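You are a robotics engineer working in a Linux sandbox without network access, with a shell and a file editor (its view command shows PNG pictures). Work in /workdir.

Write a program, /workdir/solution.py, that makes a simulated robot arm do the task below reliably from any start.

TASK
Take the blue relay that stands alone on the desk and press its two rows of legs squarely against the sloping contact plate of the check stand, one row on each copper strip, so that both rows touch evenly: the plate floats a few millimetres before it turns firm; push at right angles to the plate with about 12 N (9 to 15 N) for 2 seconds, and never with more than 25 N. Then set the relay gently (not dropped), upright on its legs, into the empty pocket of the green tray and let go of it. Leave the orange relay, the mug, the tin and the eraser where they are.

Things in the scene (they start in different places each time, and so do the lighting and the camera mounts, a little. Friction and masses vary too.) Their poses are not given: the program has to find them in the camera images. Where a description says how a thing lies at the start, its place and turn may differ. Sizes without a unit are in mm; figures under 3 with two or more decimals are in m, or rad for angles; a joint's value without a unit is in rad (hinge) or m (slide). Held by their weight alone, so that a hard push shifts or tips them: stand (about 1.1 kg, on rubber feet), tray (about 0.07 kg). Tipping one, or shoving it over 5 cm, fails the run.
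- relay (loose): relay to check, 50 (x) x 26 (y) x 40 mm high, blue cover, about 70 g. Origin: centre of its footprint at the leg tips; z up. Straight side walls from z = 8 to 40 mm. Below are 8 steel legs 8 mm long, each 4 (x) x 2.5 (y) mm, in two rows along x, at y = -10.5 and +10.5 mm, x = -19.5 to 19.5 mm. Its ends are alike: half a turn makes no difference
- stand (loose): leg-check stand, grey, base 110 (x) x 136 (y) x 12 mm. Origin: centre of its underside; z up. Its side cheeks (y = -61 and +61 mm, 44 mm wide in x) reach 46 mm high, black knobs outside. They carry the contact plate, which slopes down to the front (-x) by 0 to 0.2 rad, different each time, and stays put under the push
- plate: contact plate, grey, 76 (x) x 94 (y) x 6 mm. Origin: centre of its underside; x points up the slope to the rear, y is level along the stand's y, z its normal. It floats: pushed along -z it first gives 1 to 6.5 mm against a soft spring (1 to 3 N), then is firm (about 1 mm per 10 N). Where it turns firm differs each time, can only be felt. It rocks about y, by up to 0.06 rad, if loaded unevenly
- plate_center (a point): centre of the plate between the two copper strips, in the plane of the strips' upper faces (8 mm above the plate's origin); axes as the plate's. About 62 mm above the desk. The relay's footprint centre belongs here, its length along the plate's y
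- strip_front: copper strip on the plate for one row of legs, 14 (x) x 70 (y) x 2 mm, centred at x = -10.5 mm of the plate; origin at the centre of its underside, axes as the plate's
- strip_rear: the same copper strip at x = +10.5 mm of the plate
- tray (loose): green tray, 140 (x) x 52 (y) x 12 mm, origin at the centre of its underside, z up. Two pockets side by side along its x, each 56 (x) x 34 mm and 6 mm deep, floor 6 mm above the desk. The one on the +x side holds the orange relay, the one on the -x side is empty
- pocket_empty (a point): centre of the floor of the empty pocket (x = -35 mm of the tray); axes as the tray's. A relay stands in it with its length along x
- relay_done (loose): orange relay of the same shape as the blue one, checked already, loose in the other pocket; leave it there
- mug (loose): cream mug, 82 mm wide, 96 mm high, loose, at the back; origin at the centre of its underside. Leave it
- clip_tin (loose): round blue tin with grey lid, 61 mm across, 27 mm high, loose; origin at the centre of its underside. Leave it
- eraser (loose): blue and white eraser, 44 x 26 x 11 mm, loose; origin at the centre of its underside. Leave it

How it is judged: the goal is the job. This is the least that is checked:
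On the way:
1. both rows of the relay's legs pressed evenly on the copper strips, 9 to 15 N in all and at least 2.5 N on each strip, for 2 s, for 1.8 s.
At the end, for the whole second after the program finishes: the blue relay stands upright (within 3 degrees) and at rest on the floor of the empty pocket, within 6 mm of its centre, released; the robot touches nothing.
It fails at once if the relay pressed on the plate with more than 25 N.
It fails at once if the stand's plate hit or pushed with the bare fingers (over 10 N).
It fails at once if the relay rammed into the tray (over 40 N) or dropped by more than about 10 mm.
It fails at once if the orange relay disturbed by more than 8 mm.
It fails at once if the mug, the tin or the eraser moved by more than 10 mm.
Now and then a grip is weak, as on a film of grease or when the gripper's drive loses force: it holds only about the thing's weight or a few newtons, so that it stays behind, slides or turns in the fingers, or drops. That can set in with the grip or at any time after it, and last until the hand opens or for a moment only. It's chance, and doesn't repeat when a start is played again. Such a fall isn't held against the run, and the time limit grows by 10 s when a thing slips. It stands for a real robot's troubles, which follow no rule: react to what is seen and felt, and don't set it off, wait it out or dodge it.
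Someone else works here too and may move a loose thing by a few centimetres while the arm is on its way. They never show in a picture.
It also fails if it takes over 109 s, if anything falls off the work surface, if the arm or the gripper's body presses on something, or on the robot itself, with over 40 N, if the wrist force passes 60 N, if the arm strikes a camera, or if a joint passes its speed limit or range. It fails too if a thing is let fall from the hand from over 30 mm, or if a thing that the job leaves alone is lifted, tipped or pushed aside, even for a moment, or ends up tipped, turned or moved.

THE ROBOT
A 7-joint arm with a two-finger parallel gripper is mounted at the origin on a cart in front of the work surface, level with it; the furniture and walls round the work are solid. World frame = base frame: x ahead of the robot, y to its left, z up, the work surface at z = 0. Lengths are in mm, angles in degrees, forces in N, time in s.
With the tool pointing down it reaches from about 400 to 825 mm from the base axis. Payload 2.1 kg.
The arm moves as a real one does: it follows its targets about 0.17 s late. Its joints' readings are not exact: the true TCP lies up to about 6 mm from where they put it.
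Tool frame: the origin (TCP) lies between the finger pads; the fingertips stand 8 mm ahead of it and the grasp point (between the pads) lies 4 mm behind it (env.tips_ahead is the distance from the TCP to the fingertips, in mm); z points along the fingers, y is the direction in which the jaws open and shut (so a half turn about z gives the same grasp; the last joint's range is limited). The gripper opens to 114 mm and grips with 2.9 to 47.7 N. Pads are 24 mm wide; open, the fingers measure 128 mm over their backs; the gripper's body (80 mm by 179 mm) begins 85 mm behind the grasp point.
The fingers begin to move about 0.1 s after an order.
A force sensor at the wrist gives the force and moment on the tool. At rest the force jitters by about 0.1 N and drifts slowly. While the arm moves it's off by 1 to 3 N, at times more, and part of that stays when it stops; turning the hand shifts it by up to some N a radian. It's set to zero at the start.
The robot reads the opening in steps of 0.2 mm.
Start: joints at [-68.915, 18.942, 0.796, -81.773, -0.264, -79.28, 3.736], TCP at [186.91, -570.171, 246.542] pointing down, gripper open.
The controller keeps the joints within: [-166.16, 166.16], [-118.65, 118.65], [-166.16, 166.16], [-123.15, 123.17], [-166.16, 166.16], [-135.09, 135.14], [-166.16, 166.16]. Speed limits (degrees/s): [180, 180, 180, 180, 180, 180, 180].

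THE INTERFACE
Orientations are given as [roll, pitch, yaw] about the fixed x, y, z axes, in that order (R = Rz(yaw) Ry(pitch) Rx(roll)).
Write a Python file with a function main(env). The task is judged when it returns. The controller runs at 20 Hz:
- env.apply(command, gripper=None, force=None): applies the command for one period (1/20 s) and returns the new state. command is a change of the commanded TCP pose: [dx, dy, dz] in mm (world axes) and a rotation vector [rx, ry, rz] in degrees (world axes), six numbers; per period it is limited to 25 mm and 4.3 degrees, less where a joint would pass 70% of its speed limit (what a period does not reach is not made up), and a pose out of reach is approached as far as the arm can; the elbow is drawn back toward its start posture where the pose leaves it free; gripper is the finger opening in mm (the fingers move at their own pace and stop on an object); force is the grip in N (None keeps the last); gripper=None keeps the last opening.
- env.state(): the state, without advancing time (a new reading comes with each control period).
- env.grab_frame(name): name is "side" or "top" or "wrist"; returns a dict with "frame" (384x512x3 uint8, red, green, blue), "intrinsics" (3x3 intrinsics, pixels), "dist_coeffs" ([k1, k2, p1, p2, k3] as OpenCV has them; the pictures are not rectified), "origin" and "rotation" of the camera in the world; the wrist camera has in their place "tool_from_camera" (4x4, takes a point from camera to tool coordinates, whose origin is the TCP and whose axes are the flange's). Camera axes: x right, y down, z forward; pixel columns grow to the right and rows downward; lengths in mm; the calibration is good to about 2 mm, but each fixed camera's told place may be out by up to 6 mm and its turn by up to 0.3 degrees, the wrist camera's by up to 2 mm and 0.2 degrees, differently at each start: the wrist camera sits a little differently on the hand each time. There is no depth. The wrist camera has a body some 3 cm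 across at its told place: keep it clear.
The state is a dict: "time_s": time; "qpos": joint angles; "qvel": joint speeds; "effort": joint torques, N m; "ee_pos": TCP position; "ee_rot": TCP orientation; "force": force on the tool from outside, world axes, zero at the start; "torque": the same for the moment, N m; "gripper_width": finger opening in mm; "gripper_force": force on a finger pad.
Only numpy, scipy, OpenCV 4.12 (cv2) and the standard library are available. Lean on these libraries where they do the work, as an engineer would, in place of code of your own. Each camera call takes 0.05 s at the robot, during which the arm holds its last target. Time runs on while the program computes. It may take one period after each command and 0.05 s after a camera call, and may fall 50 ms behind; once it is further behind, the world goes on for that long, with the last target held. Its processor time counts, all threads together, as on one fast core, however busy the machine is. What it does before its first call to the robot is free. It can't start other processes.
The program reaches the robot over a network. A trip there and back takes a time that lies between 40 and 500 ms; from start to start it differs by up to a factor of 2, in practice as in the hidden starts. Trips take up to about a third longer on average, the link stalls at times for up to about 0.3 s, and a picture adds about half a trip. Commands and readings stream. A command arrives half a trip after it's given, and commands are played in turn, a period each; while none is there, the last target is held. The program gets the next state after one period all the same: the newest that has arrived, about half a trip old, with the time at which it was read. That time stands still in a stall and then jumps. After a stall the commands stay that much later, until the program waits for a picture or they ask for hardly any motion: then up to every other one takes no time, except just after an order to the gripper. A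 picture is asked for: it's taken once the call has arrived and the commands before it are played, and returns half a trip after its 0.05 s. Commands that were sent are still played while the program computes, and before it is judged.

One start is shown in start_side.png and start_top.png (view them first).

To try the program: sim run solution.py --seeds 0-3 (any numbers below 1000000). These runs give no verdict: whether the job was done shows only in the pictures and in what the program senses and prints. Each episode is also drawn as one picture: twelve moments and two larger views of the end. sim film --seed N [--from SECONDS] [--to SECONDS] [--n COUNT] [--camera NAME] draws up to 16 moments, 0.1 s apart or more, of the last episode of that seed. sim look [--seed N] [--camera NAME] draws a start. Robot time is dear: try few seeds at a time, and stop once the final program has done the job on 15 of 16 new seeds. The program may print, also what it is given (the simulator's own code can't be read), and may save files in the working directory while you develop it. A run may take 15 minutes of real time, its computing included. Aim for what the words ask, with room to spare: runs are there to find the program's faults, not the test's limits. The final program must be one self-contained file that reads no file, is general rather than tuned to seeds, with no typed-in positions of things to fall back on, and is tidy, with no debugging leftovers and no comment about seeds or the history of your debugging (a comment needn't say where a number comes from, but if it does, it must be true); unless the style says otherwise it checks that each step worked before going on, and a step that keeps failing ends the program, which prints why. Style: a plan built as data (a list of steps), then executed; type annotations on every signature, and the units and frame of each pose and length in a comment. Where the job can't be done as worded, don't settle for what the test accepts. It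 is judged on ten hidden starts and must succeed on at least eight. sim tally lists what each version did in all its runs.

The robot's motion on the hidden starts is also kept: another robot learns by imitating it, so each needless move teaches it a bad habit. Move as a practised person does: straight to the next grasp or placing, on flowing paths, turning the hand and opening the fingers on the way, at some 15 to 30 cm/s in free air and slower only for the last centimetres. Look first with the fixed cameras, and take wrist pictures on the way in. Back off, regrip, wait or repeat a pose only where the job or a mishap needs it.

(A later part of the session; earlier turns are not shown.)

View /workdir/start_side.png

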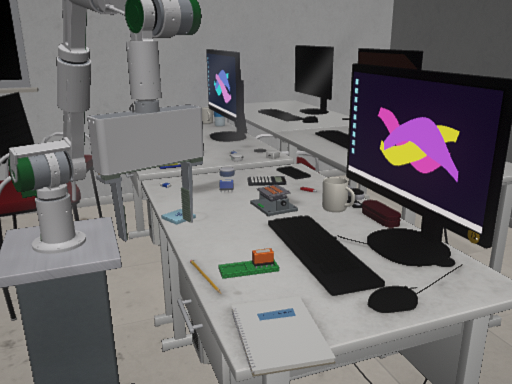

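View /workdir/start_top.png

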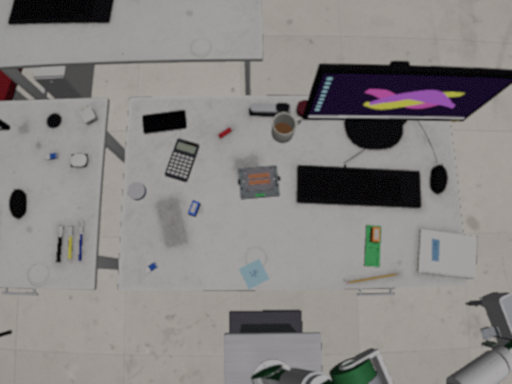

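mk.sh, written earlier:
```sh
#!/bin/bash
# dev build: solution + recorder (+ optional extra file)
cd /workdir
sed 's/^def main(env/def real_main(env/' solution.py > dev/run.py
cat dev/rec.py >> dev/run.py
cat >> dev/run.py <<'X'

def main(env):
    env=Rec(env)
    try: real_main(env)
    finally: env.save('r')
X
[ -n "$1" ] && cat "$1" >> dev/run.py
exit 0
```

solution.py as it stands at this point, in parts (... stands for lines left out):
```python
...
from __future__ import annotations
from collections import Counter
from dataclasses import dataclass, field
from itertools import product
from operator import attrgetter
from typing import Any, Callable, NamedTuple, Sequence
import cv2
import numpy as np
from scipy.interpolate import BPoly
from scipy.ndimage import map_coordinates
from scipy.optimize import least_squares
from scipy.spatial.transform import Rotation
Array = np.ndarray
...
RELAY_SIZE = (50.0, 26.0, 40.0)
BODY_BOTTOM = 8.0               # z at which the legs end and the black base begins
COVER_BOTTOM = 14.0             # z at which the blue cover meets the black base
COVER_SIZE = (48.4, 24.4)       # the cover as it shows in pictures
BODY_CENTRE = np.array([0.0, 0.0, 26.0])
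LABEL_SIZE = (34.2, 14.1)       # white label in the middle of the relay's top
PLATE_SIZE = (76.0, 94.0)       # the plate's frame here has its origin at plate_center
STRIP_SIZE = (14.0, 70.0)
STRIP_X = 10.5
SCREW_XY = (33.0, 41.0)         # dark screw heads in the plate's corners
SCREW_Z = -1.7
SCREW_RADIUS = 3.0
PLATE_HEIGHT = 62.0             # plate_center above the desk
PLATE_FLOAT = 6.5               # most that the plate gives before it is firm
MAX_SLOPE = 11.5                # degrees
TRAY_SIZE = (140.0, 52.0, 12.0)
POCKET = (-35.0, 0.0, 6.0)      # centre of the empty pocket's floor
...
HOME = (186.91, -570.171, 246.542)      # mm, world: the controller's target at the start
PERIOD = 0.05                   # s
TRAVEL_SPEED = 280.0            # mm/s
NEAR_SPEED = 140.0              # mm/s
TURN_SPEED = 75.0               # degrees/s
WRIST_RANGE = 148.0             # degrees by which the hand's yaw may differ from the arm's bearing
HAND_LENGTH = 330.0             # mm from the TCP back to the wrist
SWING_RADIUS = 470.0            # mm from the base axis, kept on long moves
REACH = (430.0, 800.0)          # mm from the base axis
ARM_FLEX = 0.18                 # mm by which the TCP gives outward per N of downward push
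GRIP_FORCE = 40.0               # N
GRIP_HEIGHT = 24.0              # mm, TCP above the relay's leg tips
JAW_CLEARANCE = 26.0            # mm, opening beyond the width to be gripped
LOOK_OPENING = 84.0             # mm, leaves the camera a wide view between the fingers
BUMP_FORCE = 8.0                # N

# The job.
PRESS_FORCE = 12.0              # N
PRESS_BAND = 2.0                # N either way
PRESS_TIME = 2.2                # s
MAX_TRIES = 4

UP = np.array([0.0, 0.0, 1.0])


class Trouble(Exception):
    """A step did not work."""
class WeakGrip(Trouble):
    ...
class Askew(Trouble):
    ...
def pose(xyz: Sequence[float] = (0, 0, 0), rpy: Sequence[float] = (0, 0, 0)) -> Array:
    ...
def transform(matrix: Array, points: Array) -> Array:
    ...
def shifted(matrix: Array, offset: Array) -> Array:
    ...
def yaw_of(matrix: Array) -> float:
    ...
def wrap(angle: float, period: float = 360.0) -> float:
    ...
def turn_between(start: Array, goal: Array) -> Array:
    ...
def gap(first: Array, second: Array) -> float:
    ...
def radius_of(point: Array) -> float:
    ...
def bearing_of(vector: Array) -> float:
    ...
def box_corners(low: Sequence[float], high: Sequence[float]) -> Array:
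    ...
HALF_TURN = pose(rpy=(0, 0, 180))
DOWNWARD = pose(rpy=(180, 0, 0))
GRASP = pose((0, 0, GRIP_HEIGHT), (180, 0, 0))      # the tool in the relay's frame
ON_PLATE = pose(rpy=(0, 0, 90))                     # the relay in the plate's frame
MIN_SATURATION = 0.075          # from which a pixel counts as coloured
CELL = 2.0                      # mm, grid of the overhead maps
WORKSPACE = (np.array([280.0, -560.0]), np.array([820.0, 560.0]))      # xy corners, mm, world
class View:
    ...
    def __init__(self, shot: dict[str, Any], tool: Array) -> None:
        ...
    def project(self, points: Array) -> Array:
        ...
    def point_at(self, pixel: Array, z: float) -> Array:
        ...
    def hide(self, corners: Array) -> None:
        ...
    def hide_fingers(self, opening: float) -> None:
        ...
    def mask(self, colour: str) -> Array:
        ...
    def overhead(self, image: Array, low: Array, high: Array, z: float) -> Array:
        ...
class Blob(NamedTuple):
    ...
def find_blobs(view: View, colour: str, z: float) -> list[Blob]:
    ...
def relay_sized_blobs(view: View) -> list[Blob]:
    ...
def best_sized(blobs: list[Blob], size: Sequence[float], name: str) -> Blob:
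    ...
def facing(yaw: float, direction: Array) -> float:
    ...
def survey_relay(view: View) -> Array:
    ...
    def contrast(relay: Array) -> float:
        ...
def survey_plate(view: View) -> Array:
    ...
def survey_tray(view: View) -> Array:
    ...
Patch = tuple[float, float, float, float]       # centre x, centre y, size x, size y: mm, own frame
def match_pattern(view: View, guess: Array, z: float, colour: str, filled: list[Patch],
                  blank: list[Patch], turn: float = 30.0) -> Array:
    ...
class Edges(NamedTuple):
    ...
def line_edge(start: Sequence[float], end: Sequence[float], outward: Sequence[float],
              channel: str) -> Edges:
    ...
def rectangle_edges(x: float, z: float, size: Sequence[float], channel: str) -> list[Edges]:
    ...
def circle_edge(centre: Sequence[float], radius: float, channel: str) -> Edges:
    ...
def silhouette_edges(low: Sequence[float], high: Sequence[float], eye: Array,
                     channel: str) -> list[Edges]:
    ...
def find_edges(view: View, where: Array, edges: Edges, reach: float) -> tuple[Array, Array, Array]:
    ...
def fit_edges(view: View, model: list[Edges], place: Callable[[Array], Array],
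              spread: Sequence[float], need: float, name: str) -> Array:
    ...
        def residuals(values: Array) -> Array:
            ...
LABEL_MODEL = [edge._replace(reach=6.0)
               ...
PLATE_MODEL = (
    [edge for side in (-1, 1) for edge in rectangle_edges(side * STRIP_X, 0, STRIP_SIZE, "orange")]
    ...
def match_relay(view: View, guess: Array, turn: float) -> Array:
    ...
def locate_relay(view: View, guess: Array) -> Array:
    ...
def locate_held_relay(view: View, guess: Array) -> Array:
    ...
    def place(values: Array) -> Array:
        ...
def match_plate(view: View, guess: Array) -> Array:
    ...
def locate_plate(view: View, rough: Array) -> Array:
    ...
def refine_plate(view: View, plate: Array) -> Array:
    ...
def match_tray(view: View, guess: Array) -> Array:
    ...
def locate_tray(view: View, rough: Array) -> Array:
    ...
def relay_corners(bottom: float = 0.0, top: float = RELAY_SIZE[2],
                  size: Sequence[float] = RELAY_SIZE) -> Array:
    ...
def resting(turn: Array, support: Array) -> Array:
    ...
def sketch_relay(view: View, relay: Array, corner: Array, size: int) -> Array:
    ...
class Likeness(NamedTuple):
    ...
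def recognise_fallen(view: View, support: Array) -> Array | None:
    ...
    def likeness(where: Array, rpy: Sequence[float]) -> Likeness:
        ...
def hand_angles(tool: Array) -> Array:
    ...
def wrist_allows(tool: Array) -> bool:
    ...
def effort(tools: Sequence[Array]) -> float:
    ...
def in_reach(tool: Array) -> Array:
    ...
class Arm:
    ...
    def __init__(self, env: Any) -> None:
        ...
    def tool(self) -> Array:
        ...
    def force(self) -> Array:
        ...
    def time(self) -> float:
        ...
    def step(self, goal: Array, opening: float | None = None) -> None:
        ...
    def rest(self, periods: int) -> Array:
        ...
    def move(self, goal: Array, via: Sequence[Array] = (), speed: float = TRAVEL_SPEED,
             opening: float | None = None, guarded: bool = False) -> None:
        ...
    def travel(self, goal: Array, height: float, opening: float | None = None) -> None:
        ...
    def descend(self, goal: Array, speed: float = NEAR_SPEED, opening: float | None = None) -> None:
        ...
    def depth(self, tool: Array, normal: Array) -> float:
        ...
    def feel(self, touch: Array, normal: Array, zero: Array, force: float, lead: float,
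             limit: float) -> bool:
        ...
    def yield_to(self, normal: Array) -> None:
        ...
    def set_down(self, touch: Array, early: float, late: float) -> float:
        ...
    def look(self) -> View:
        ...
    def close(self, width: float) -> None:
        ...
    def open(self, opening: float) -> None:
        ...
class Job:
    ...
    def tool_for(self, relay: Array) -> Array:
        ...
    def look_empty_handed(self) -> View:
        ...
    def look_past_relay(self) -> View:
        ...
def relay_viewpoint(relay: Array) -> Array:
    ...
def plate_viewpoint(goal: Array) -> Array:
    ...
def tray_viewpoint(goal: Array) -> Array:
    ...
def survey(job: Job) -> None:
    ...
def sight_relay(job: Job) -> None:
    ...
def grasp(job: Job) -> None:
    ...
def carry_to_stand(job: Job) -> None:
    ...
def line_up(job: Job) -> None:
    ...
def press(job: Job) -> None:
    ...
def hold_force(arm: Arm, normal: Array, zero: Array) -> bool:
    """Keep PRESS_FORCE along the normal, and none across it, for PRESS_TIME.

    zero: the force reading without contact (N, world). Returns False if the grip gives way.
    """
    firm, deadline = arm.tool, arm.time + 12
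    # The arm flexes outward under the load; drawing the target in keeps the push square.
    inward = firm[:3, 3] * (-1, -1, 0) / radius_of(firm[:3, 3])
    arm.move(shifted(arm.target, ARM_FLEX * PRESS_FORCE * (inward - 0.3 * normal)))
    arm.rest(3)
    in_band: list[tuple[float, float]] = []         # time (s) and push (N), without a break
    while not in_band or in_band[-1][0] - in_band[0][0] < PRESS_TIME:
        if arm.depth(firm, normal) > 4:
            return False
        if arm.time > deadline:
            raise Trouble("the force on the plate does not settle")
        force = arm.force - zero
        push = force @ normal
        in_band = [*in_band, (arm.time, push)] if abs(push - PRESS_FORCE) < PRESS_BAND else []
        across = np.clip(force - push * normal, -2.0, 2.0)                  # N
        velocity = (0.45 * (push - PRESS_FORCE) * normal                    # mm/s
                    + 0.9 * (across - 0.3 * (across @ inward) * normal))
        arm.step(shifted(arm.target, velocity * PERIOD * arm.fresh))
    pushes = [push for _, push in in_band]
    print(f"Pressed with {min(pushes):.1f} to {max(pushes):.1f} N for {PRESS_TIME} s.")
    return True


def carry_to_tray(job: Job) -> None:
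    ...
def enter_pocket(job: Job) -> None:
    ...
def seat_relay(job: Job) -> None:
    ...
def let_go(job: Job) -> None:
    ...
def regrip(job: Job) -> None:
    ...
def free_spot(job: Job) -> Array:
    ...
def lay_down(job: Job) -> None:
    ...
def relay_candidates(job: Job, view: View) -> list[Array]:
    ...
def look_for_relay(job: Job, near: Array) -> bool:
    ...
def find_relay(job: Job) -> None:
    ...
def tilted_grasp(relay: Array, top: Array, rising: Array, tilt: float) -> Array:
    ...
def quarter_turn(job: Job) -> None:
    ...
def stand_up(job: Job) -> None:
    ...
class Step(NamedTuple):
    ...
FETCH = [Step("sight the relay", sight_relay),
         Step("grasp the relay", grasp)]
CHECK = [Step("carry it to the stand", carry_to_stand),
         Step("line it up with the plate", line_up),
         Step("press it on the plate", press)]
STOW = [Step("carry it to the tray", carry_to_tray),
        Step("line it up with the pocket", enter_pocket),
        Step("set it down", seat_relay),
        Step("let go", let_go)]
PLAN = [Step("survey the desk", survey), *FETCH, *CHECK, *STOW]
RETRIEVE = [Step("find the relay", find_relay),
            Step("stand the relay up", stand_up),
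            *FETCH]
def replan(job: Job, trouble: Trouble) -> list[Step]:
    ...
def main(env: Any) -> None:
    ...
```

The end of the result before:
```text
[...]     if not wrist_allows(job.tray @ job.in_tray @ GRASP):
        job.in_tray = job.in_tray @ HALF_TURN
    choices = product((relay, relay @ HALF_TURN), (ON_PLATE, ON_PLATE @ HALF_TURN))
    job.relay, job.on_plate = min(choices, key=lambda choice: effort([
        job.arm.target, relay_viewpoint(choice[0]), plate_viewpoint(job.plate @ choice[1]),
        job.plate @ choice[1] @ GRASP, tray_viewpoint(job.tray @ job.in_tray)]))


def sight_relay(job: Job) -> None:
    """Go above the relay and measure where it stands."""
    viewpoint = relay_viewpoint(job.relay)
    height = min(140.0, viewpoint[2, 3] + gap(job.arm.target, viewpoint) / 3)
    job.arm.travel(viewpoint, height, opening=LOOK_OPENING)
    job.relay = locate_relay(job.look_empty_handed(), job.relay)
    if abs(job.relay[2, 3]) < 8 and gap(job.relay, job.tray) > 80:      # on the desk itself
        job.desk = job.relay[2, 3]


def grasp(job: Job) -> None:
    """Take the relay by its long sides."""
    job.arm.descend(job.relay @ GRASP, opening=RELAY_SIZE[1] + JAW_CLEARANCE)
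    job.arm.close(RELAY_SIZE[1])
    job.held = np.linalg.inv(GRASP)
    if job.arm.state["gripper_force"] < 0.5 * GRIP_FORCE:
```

```bash
cd /workdir; sim run solution.py --seeds 100-105
```

```text
seed 100: ran (23.23 s, 0.05 s of it while the program computed)
  peaks (forces smoothed over 0.04 s; joint_speed as a share of its limit): {'wrist_N': 12.2, 'joint_speed': 0.52}
  printed:
    Pressed with 10.2 to 13.1 N for 2.2 s.
    The relay stands 0.8 mm from the pocket's centre.
    Done after 21.8 s.
seed 101: ran (23.12 s, 0.1 s of it while the program computed)
  peaks (forces smoothed over 0.04 s; joint_speed as a share of its limit): {'wrist_N': 12.16, 'joint_speed': 0.34}
  printed:
    Pressed with 10.0 to 13.0 N for 2.2 s.
    The relay stands 0.8 mm from the pocket's centre.
    Done after 21.8 s.
seed 102: ran (23.03 s, 0.12 s of it while the program computed)
  peaks (forces smoothed over 0.04 s; joint_speed as a share of its limit): {'wrist_N': 11.82, 'joint_speed': 0.31}; upsets: ['relay was moved 26 mm at 1.7 s']
  printed:
    Pressed with 10.3 to 13.1 N for 2.2 s.
    The relay stands 0.4 mm from the pocket's centre.
    Done after 21.7 s.
seed 103: ran (24.12 s, 0.12 s of it while the program computed)
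  peaks (forces smoothed over 0.04 s; joint_speed as a share of its limit): {'wrist_N': 14.17, 'joint_speed': 0.55}; upsets: ['relay was moved 18 mm at 3.1 s']
  printed:
    Pressed with 11.9 to 13.8 N for 2.2 s.
    The relay stands 0.3 mm from the pocket's centre.
    Done after 22.8 s.
seed 104: ran (33.93 s)
  peaks (forces smoothed over 0.04 s; joint_speed as a share of its limit): {'wrist_N': 13.27, 'joint_speed': 0.32}
  printed:
    12.6 s, step 'press it on the plate': the relay slides in the fingers under the push.
    17.8 s, step 'press it on the plate': the relay slides in the fingers under the push.
    Pressed with 12.0 to 13.8 N for 2.2 s.
    The relay stands 0.2 mm from the pocket's centre.
    Done after 32.6 s.
seed 105: ran (23.69 s, 0.12 s of it while the program computed)
  peaks (forces smoothed over 0.04 s; joint_speed as a share of its limit): {'wrist_N': 11.39, 'joint_speed': 0.55}; upsets: ['relay was moved 29 mm at 1.8 s']
  printed:
    Pressed with 10.4 to 12.4 N for 2.2 s.
    The relay stands 0.4 mm from the pocket's centre.
    Done after 22.3 s.
seed 100 drawn, picture: /workdir/pics/film_37_100.png
seed 101 drawn, picture: /workdir/pics/film_37_101.png
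seed 102 drawn, picture: /workdir/pics/film_37_102.png
seed 103 drawn, picture: /workdir/pics/film_37_103.png
seed 104 drawn, picture: /workdir/pics/film_37_104.png
seed 105 drawn, picture: /workdir/pics/film_37_105.png
6 run
```

```bash
cd /workdir; cat > dev/x1.py <<'E'
_press=press
def p2(job):
    arm=job.arm;n=job.plate[:3,2];touch=job.tool_for(job.plate@job.on_plate);z=arm.force.copy();st=arm.step;k=[0]
    print('held',job.held[:3,3].round(2),'plate z',job.plate[2,3].round(1),'slope',np.degrees(np.arcsin(job.plate[2,0])).round(1))
    def step(g,o=None):
        st(g,o);k[0]+=1
        if k[0]%3==0: print(round(arm.time,2),round((touch[:3,3]-g[:3,3])@n,2),round(arm.depth(touch,n),2),((arm.force-z)@job.plate[:3,:3]).round(1),round(arm.state['gripper_force']))
    arm.step=step
    try:_press(job)
    finally: arm.step=st
CHECK[2]=PLAN[5]=Step('press',p2)
del PLAN[6:]; del STOW[:]
E
dev/mk.sh dev/x1.py; sim run dev/run.py --seeds 103-104; sim tally | tail -3
```

```text
seed 103: ran (17.16 s, 0.11 s of it while the program computed)
  peaks (forces smoothed over 0.04 s; joint_speed as a share of its limit): {'wrist_N': 14.56, 'joint_speed': 0.2}; upsets: ['relay was moved 18 mm at 3.1 s']
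  printed:
    held [-1.38  1.39 22.56] plate z 61.5 slope 9.7
    10.1 -6.12 -6.26 [-0.1 -0.2 -0. ] 40
    10.26 -5.8 -6.17 [ 0.  -0.3  0.1] 40
    10.4 -2.67 -6.11 [-0.2 -0.  -0.4] 40
    10.54 -2.0 -5.42 [ 0.1  0.2 -0.4] 40
    10.71 -1.77 -2.95 [-0.2 -0.1 -0.2] 40
    10.85 -0.51 -2.15 [-0.1 -0.1 -0.3] 40
    11.02 0.52 -1.53 [ 0.  -0.2 -0.2] 40
    11.13 1.53 -0.66 [ 0.1 -0.3 -0.3] 40
    11.3 2.58 0.33 [-0.1 -0.1  0.9] 40
    11.46 3.38 1.25 [-0.3  0.   1.3] 40
    11.61 4.37 2.25 [-0.3  0.4  1.4] 40
    11.76 5.16 3.19 [-0.1  0.1  2.1] 40
    11.91 6.25 4.16 [-0.2 -0.1  1.7] 40
    12.06 7.22 5.1 [ 0.1 -0.5  1.6] 40
    12.2 7.95 6.03 [0.4 0.2 2.6] 40
    12.36 8.9 6.67 [-0.1  0.3  5.7] 40
    12.52 9.05 7.13 [-1.1  0.9  8.9] 40
    12.65 9.2 7.34 [-1.4  0.8 10.5] 40
    12.8 9.2 7.73 [-1.   0.7 12.9] 40
    12.95 9.11 7.95 [-0.5  0.7 14.9] 40
    13.11 8.94 7.97 [-0.4  0.7 14.9] 40
    13.26 8.78 7.9 [-0.4  0.3 14.6] 40
    13.4 8.65 7.83 [-0.3  0.7 13.7] 40
    13.56 8.55 7.75 [-0.4  0.5 13.5] 40
    13.71 8.47 7.69 [ 0.2  0.1 12.9] 40
    13.86 8.42 7.65 [ 0.3  0.5 12.5] 40
    14.01 8.4 7.6 [ 0.2  0.2 12.4] 40
    14.16 8.37 7.59 [ 0.6  0.1 12.4] 40
    14.32 8.34 7.59 [ 0.5  0.4 12.2] 40
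    14.47 8.32 7.59 [ 0.2  0.2 12.1] 40
    14.61 8.31 7.59 [ 0.3  0.2 12. ] 40
    14.74 8.3 7.58 [ 0.3  0.2 12. ] 40
    14.92 8.29 7.58 [ 0.2  0.2 12. ] 40
    15.06 8.28 7.59 [ 0.1  0.3 12. ] 40
    15.2 8.27 7.58 [ 0.1  0.3 12.1] 40
    15.36 8.27 7.58 [ 0.1  0.2 11.9] 40
    15.51 8.26 7.56 [ 0.1  0.  11.8] 40
    15.66 8.27 7.55 [-0.2  0.2 11.8] 40
    Pressed with 11.8 to 13.8 N for 2.2 s.
    Done after 15.7 s.
    /workdir/dev/r_3275_475.pkl
seed 104: ran (17.39 s, 0.06 s of it while the program computed)
  peaks (forces smoothed over 0.04 s; joint_speed as a share of its limit): {'wrist_N': 12.23, 'joint_speed': 0.32}
  printed:
    held [-0.56 -0.18 22.32] plate z 61.5 slope 4.8
    9.61 -6.02 -6.0 [-0.2 -0.2 -0.3] 40
    9.78 -5.99 -5.91 [ 0.   0.1 -0.2] 40
    9.93 -4.86 -5.72 [ 0.1 -0.5 -0.1] 40
    10.07 -2.31 -5.52 [-0.1 -0.7  0.1] 40
    10.22 -2.0 -4.65 [ 0.1 -0.4  0. ] 40
    10.37 -1.33 -3.1 [ 0.6 -0.4  0.1] 40
    10.53 -0.07 -2.32 [ 0.3 -0.3 -0.1] 40
    10.68 0.52 -1.64 [ 0.2 -0.2 -0.4] 40
    10.82 1.41 -0.84 [-0.2  0.1  1. ] 40
    10.97 2.01 -0.2 [ 0.3 -0.3  1.4] 40
    11.12 2.74 0.56 [-0.4 -0.1  1.3] 40
    11.28 3.61 1.42 [0.3 0.  1.8] 40
    11.43 4.11 1.82 [-0.6  0.4  4.2] 40
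    11.57 4.31 2.2 [-0.8  0.3  6.8] 40
    11.72 4.69 2.44 [-1.5  0.2  8.7] 40
    11.88 4.7 2.52 [-1.6  0.6  9.3] 40
    12.01 4.78 2.86 [-1.4  0.7 11.7] 40
    12.18 4.82 2.93 [-1.   0.7 12.1] 40
    12.32 4.83 2.9 [-0.7  0.3 11.7] 40
    12.47 4.86 2.86 [-0.5  0.3 11.4] 40
    12.62 4.91 2.82 [-0.4  0.4 11.1] 40
    12.78 4.97 2.78 [-0.3  0.2 10.8] 40
    12.93 5.05 2.74 [-0.1  0.3 10.6] 40
    13.07 5.14 2.69 [ 0.1  0.2 10.2] 40
    13.22 5.24 2.65 [ 0.3  0.3 10. ] 40
    13.36 5.37 2.64 [ 0.   0.2 10. ] 40
    13.53 5.49 2.59 [0.2 0.1 9.4] 40
    13.68 5.63 2.67 [ 0.3 -0.  10.3] 40
    13.82 5.72 2.74 [ 0.1  0.3 10.5] 40
    13.95 5.78 2.82 [ 0.1  0.2 11.2] 40
    14.1 5.8 2.89 [ 0.4  0.3 11.8] 40
    14.28 5.78 2.97 [-0.   0.2 12.3] 40
    14.41 5.73 3.01 [ 0.2  0.2 12.3] 40
    14.57 5.68 3.04 [-0.1  0.2 12.9] 40
    14.72 5.6 3.06 [ 0. -0. 13.] 40
    14.88 5.52 3.07 [ 0.3  0.2 12.8] 40
    15.03 5.43 3.03 [ 0.3 -0.  12.6] 40
    15.18 5.36 3.0 [ 0.2  0.1 12.8] 40
    15.31 5.3 3.0 [ 0.3  0.  12.5] 40
    15.47 5.24 2.98 [ 0.4 -0.1 12.2] 40
    15.63 5.2 2.96 [ 0.2 -0.  12.2] 40
    15.76 5.16 2.95 [ 0.5 -0.  12.2] 40
    15.93 5.11 2.94 [ 0.2 -0.2 12.1] 40
    Pressed with 10.3 to 13.2 N for 2.2 s.
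    Done after 15.9 s.
    /workdir/dev/r_3173_414.pkl
seed 103 drawn, picture: /workdir/pics/film_39_103.png
seed 104 drawn, picture: /workdir/pics/film_39_104.png
2 run
version 16, dev/run.py: 1 runs, on seeds 15; peak wrist force 11 N, highest fall 68 mm, largest shift of a thing to be left alone 0 mm
version 17, solution.py as it stands: 6 runs, on seeds 100-105; peak wrist force 14 N, highest fall 0 mm, largest shift of a thing to be left alone 0 mm
version 18, dev/run.py: 2 runs, on seeds 103-104; peak wrist force 15 N, highest fall 0 mm, largest shift of a thing to be left alone 0 mm
```

```bash
cd /workdir; sed -i 's/ARM_FLEX \* PRESS_FORCE \* (inward - 0.3 \* normal)))/ARM_FLEX * PRESS_FORCE * inward))/; s/^MAX_TRIES = 4/MAX_TRIES = 5/' solution.py; grep -n "ARM_FLEX" solution.py; sim run solution.py --seeds 200-207 | grep -v drawn
```

```text
54:ARM_FLEX = 0.18                 # mm by which the TCP gives outward per N of downward push
917:    arm.move(shifted(arm.target, ARM_FLEX * PRESS_FORCE * inward))
seed 200: ran (25.64 s, 0.1 s of it while the program computed)
  peaks (forces smoothed over 0.04 s; joint_speed as a share of its limit): {'wrist_N': 11.18, 'joint_speed': 0.5}
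  printed:
    Pressed with 10.1 to 12.2 N for 2.2 s.
    The relay stands 0.6 mm from the pocket's centre.
    Done after 24.2 s.
seed 201: ran (22.77 s, 0.15 s of it while the program computed)
  peaks (forces smoothed over 0.04 s; joint_speed as a share of its limit): {'wrist_N': 11.38, 'joint_speed': 0.51}
  printed:
    Pressed with 10.1 to 12.2 N for 2.2 s.
    The relay stands 0.6 mm from the pocket's centre.
    Done after 21.4 s.
seed 202: ran (23.39 s, 0.1 s of it while the program computed)
  peaks (forces smoothed over 0.04 s; joint_speed as a share of its limit): {'wrist_N': 12.03, 'joint_speed': 0.52}
  printed:
    Pressed with 10.2 to 13.3 N for 2.2 s.
    The relay stands 0.8 mm from the pocket's centre.
    Done after 22.0 s.
seed 203: ran (25.86 s, 0.11 s of it while the program computed)
  peaks (forces smoothed over 0.04 s; joint_speed as a share of its limit): {'wrist_N': 10.97, 'joint_speed': 0.55}; upsets: ['relay was moved 23 mm at 3.6 s']
  printed:
    Pressed with 10.1 to 12.2 N for 2.2 s.
    The relay stands 0.6 mm from the pocket's centre.
    Done after 24.5 s.
seed 204: ran (26.55 s, 0.11 s of it while the program computed)
  peaks (forces smoothed over 0.04 s; joint_speed as a share of its limit): {'wrist_N': 12.38, 'joint_speed': 0.49}
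  printed:
    Pressed with 10.3 to 13.4 N for 2.2 s.
    The relay stands 0.4 mm from the pocket's centre.
    Done after 25.1 s.
seed 205: ran (24.57 s, 0.16 s of it while the program computed)
  peaks (forces smoothed over 0.04 s; joint_speed as a share of its limit): {'wrist_N': 11.39, 'joint_speed': 0.36}; upsets: ['relay was moved 21 mm at 1.9 s']
  printed:
    Pressed with 10.0 to 11.9 N for 2.2 s.
    The relay stands 1.0 mm from the pocket's centre.
    Done after 23.2 s.
seed 206: ran (25.29 s, 0.11 s of it while the program computed)
  peaks (forces smoothed over 0.04 s; joint_speed as a share of its limit): {'wrist_N': 11.58, 'joint_speed': 0.33}; upsets: ['relay was moved 22 mm at 1.8 s']
  printed:
    Pressed with 10.1 to 12.4 N for 2.2 s.
    The relay stands 0.5 mm from the pocket's centre.
    Done after 23.9 s.
seed 207: ran (26.46 s, 0.1 s of it while the program computed)
  peaks (forces smoothed over 0.04 s; joint_speed as a share of its limit): {'wrist_N': 11.74, 'joint_speed': 0.51}; upsets: ['relay was moved 16 mm at 3.2 s']
  printed:
    Pressed with 10.2 to 12.5 N for 2.2 s.
    The relay stands 0.6 mm from the pocket's centre.
    Done after 25.1 s.
8 run
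```

```bash
cd /workdir; sim run solution.py --seeds 208-215; sim tally | tail -2
```

```text
seed 208: ran (25.51 s, 0.11 s of it while the program computed)
  peaks (forces smoothed over 0.04 s; joint_speed as a share of its limit): {'wrist_N': 12.68, 'joint_speed': 0.42}
  printed:
    Pressed with 10.2 to 13.6 N for 2.2 s.
    The relay stands 0.6 mm from the pocket's centre.
    Done after 24.1 s.
seed 209: ran (25.77 s, 0.1 s of it while the program computed)
  peaks (forces smoothed over 0.04 s; joint_speed as a share of its limit): {'wrist_N': 11.12, 'joint_speed': 0.45}
  printed:
    Pressed with 10.5 to 12.2 N for 2.2 s.
    The relay stands 0.5 mm from the pocket's centre.
    Done after 24.4 s.
seed 210: ran (25.07 s, 0.1 s of it while the program computed)
  peaks (forces smoothed over 0.04 s; joint_speed as a share of its limit): {'wrist_N': 11.59, 'joint_speed': 0.41}; upsets: ['relay was moved 23 mm at 4.0 s']
  printed:
    Pressed with 10.5 to 12.5 N for 2.2 s.
    The relay stands 0.5 mm from the pocket's centre.
    Done after 23.7 s.
seed 211: ran (29.03 s, 0.1 s of it while the program computed)
  peaks (forces smoothed over 0.04 s; joint_speed as a share of its limit): {'wrist_N': 11.4, 'joint_speed': 0.53}; upsets: ['relay was moved 22 mm at 3.5 s']
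  printed:
    12.9 s, step 'press it on the plate': the relay slides in the fingers under the push.
    Pressed with 11.0 to 12.7 N for 2.2 s.
    The relay stands 0.4 mm from the pocket's centre.
    Done after 27.7 s.
seed 212: ran (25.14 s, 0.11 s of it while the program computed)
  peaks (forces smoothed over 0.04 s; joint_speed as a share of its limit): {'wrist_N': 12.14, 'joint_speed': 0.47}
  printed:
    Pressed with 10.6 to 12.8 N for 2.2 s.
    The relay stands 0.4 mm from the pocket's centre.
    Done after 23.8 s.
seed 213: ran (22.24 s, 0.11 s of it while the program computed)
  peaks (forces smoothed over 0.04 s; joint_speed as a share of its limit): {'wrist_N': 10.71, 'joint_speed': 0.36}
  printed:
    Pressed with 10.9 to 12.1 N for 2.2 s.
    The relay stands 0.1 mm from the pocket's centre.
    Done after 20.9 s.
seed 214: ran (26.21 s, 0.1 s of it while the program computed)
  peaks (forces smoothed over 0.04 s; joint_speed as a share of its limit): {'wrist_N': 12.32, 'joint_speed': 0.3}; upsets: ['relay was moved 24 mm at 1.5 s']
  printed:
    Pressed with 10.1 to 13.4 N for 2.2 s.
    The relay stands 0.8 mm from the pocket's centre.
    Done after 24.8 s.
seed 215: ran (28.25 s, 0.16 s of it while the program computed)
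  peaks (forces smoothed over 0.04 s; joint_speed as a share of its limit): {'wrist_N': 11.64, 'joint_speed': 0.24}; upsets: ['relay was moved 25 mm at 1.5 s']
  printed:
    11.7 s, step 'press it on the plate': the relay slides in the fingers under the push.
    Pressed with 11.4 to 12.7 N for 2.2 s.
    The relay stands 0.6 mm from the pocket's centre.
    Done after 26.9 s.
seed 208 drawn, picture: /workdir/pics/film_55_208.png
seed 209 drawn, picture: /workdir/pics/film_55_209.png
seed 210 drawn, picture: /workdir/pics/film_55_210.png
seed 211 drawn, picture: /workdir/pics/film_55_211.png
seed 212 drawn, picture: /workdir/pics/film_55_212.png
seed 213 drawn, picture: /workdir/pics/film_55_213.png
seed 214 drawn, picture: /workdir/pics/film_55_214.png
seed 215 drawn, picture: /workdir/pics/film_55_215.png
8 run
version 18, dev/run.py: 2 runs, on seeds 103-104; peak wrist force 15 N, highest fall 0 mm, largest shift of a thing to be left alone 0 mm
version 19, solution.py as it stands: 16 runs, on seeds 200-215; peak wrist force 13 N, highest fall 0 mm, largest shift of a thing to be left alone 0 mm
```

View /workdir/pics/film_55_211.png

View /workdir/pics/film_55_208.png

```bash
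cd /workdir; grep -n -i -E "DEV|seed|pickle|[^._]open\(" solution.py; python - <<'E'
import ast,re
src=open('solution.py').read();t=ast.parse(src)
for f in ast.walk(t):
    if isinstance(f,ast.FunctionDef):
        if f.returns is None or any(a.annotation is None and a.arg!='self' for a in f.args.args): print('unannotated',f.name)
        if len(re.findall(r'\b'+f.name+r'\b',src))<2 and f.name!='main': print('unused',f.name)
for n in re.findall(r'^([A-Z_]+) =',src,re.M):
    if len(re.findall(r'\b'+n+r'\b',src))<2: print('unused',n)
print(len(src.splitlines()),'lines')
E
```

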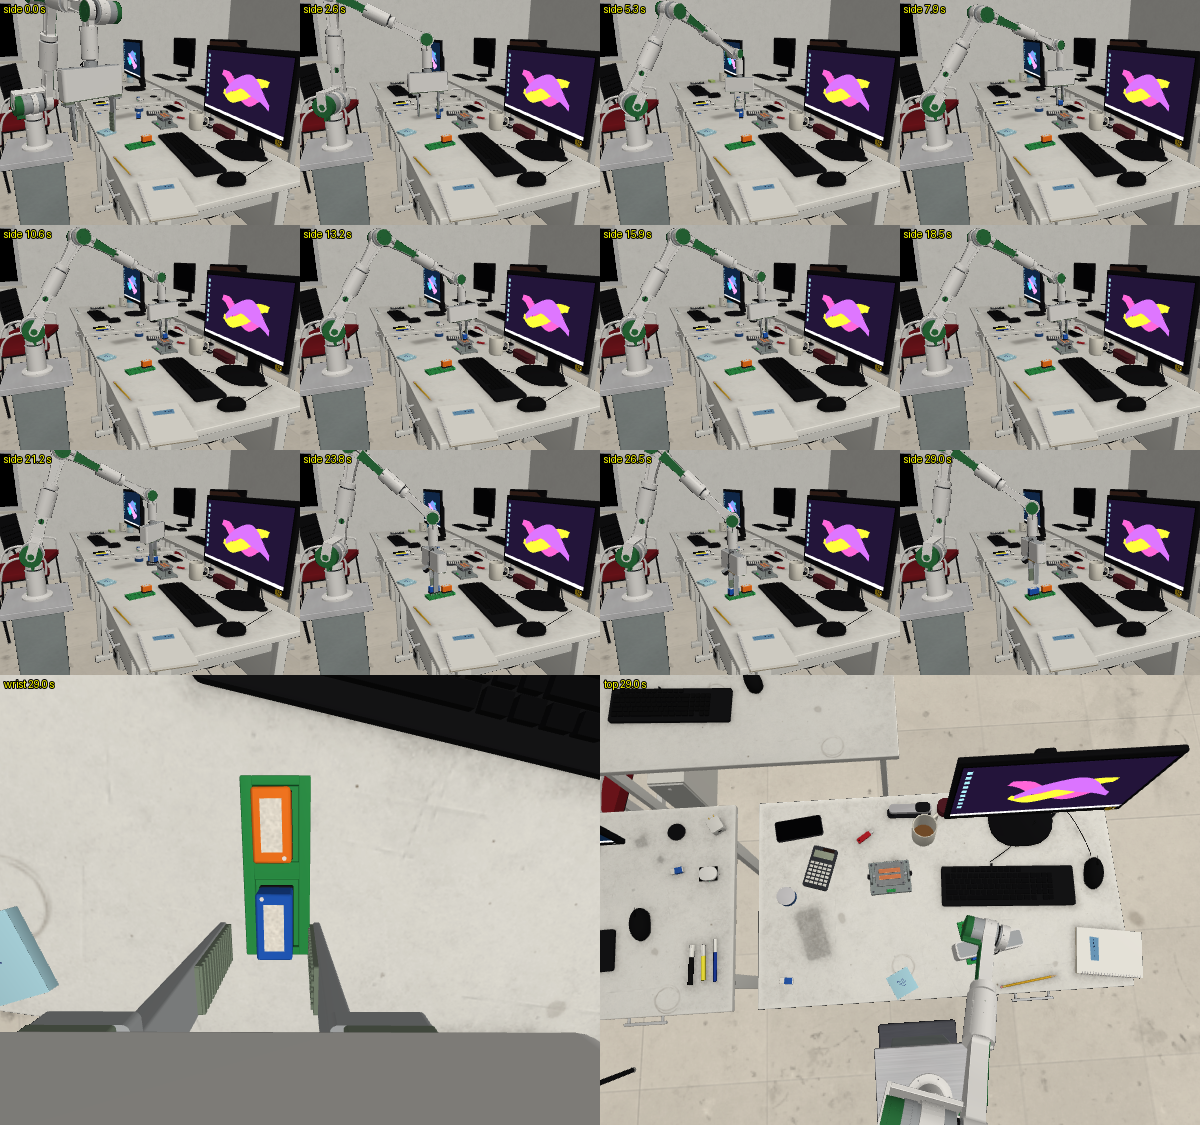

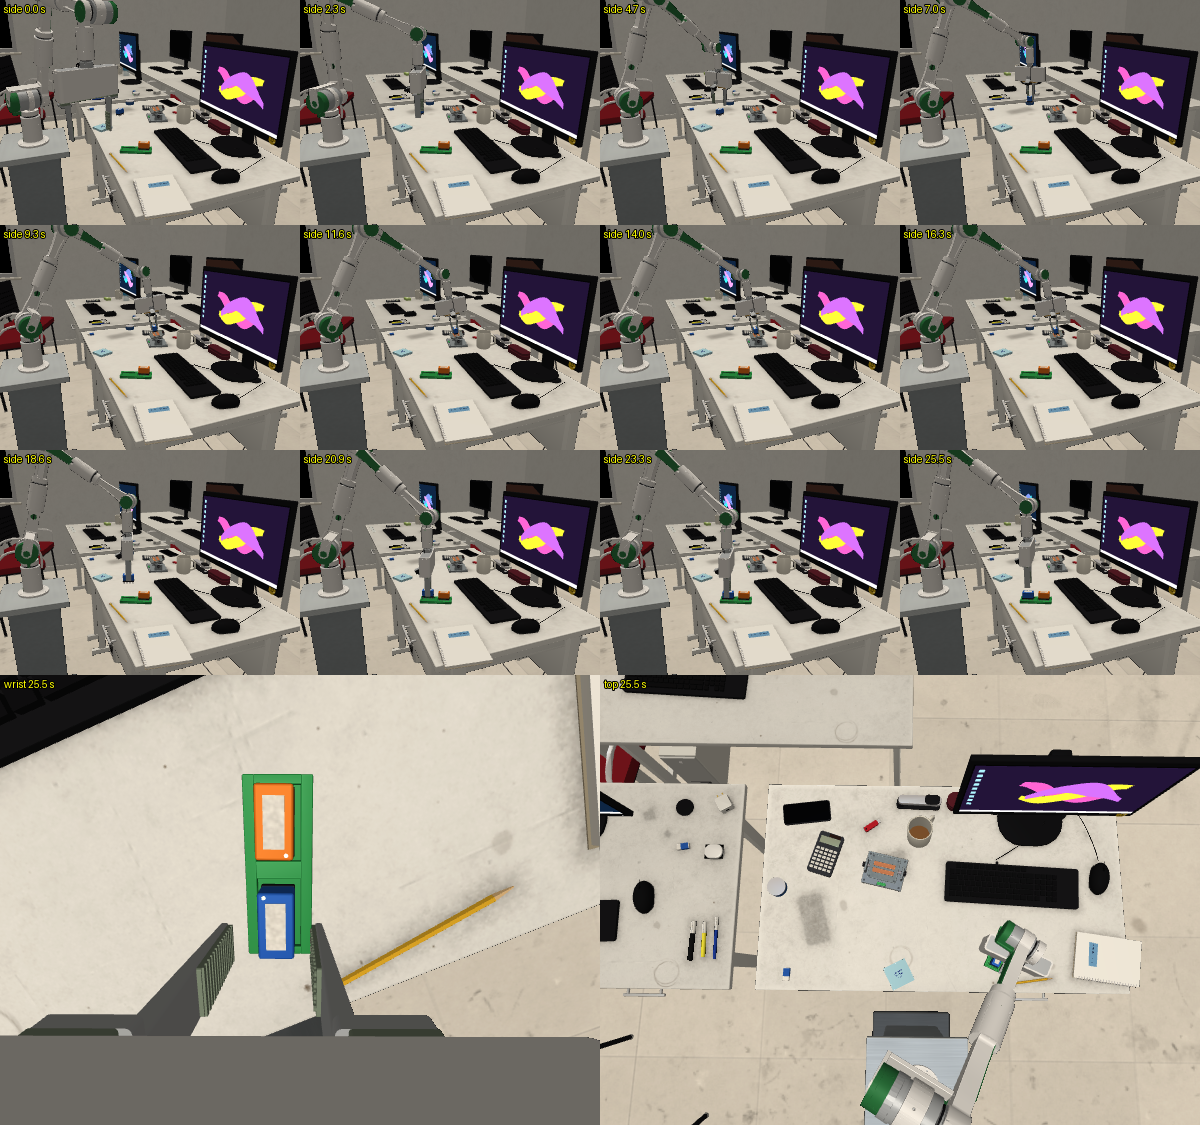

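```text
770:    def open(self, opening: float) -> None:
1161 lines
```

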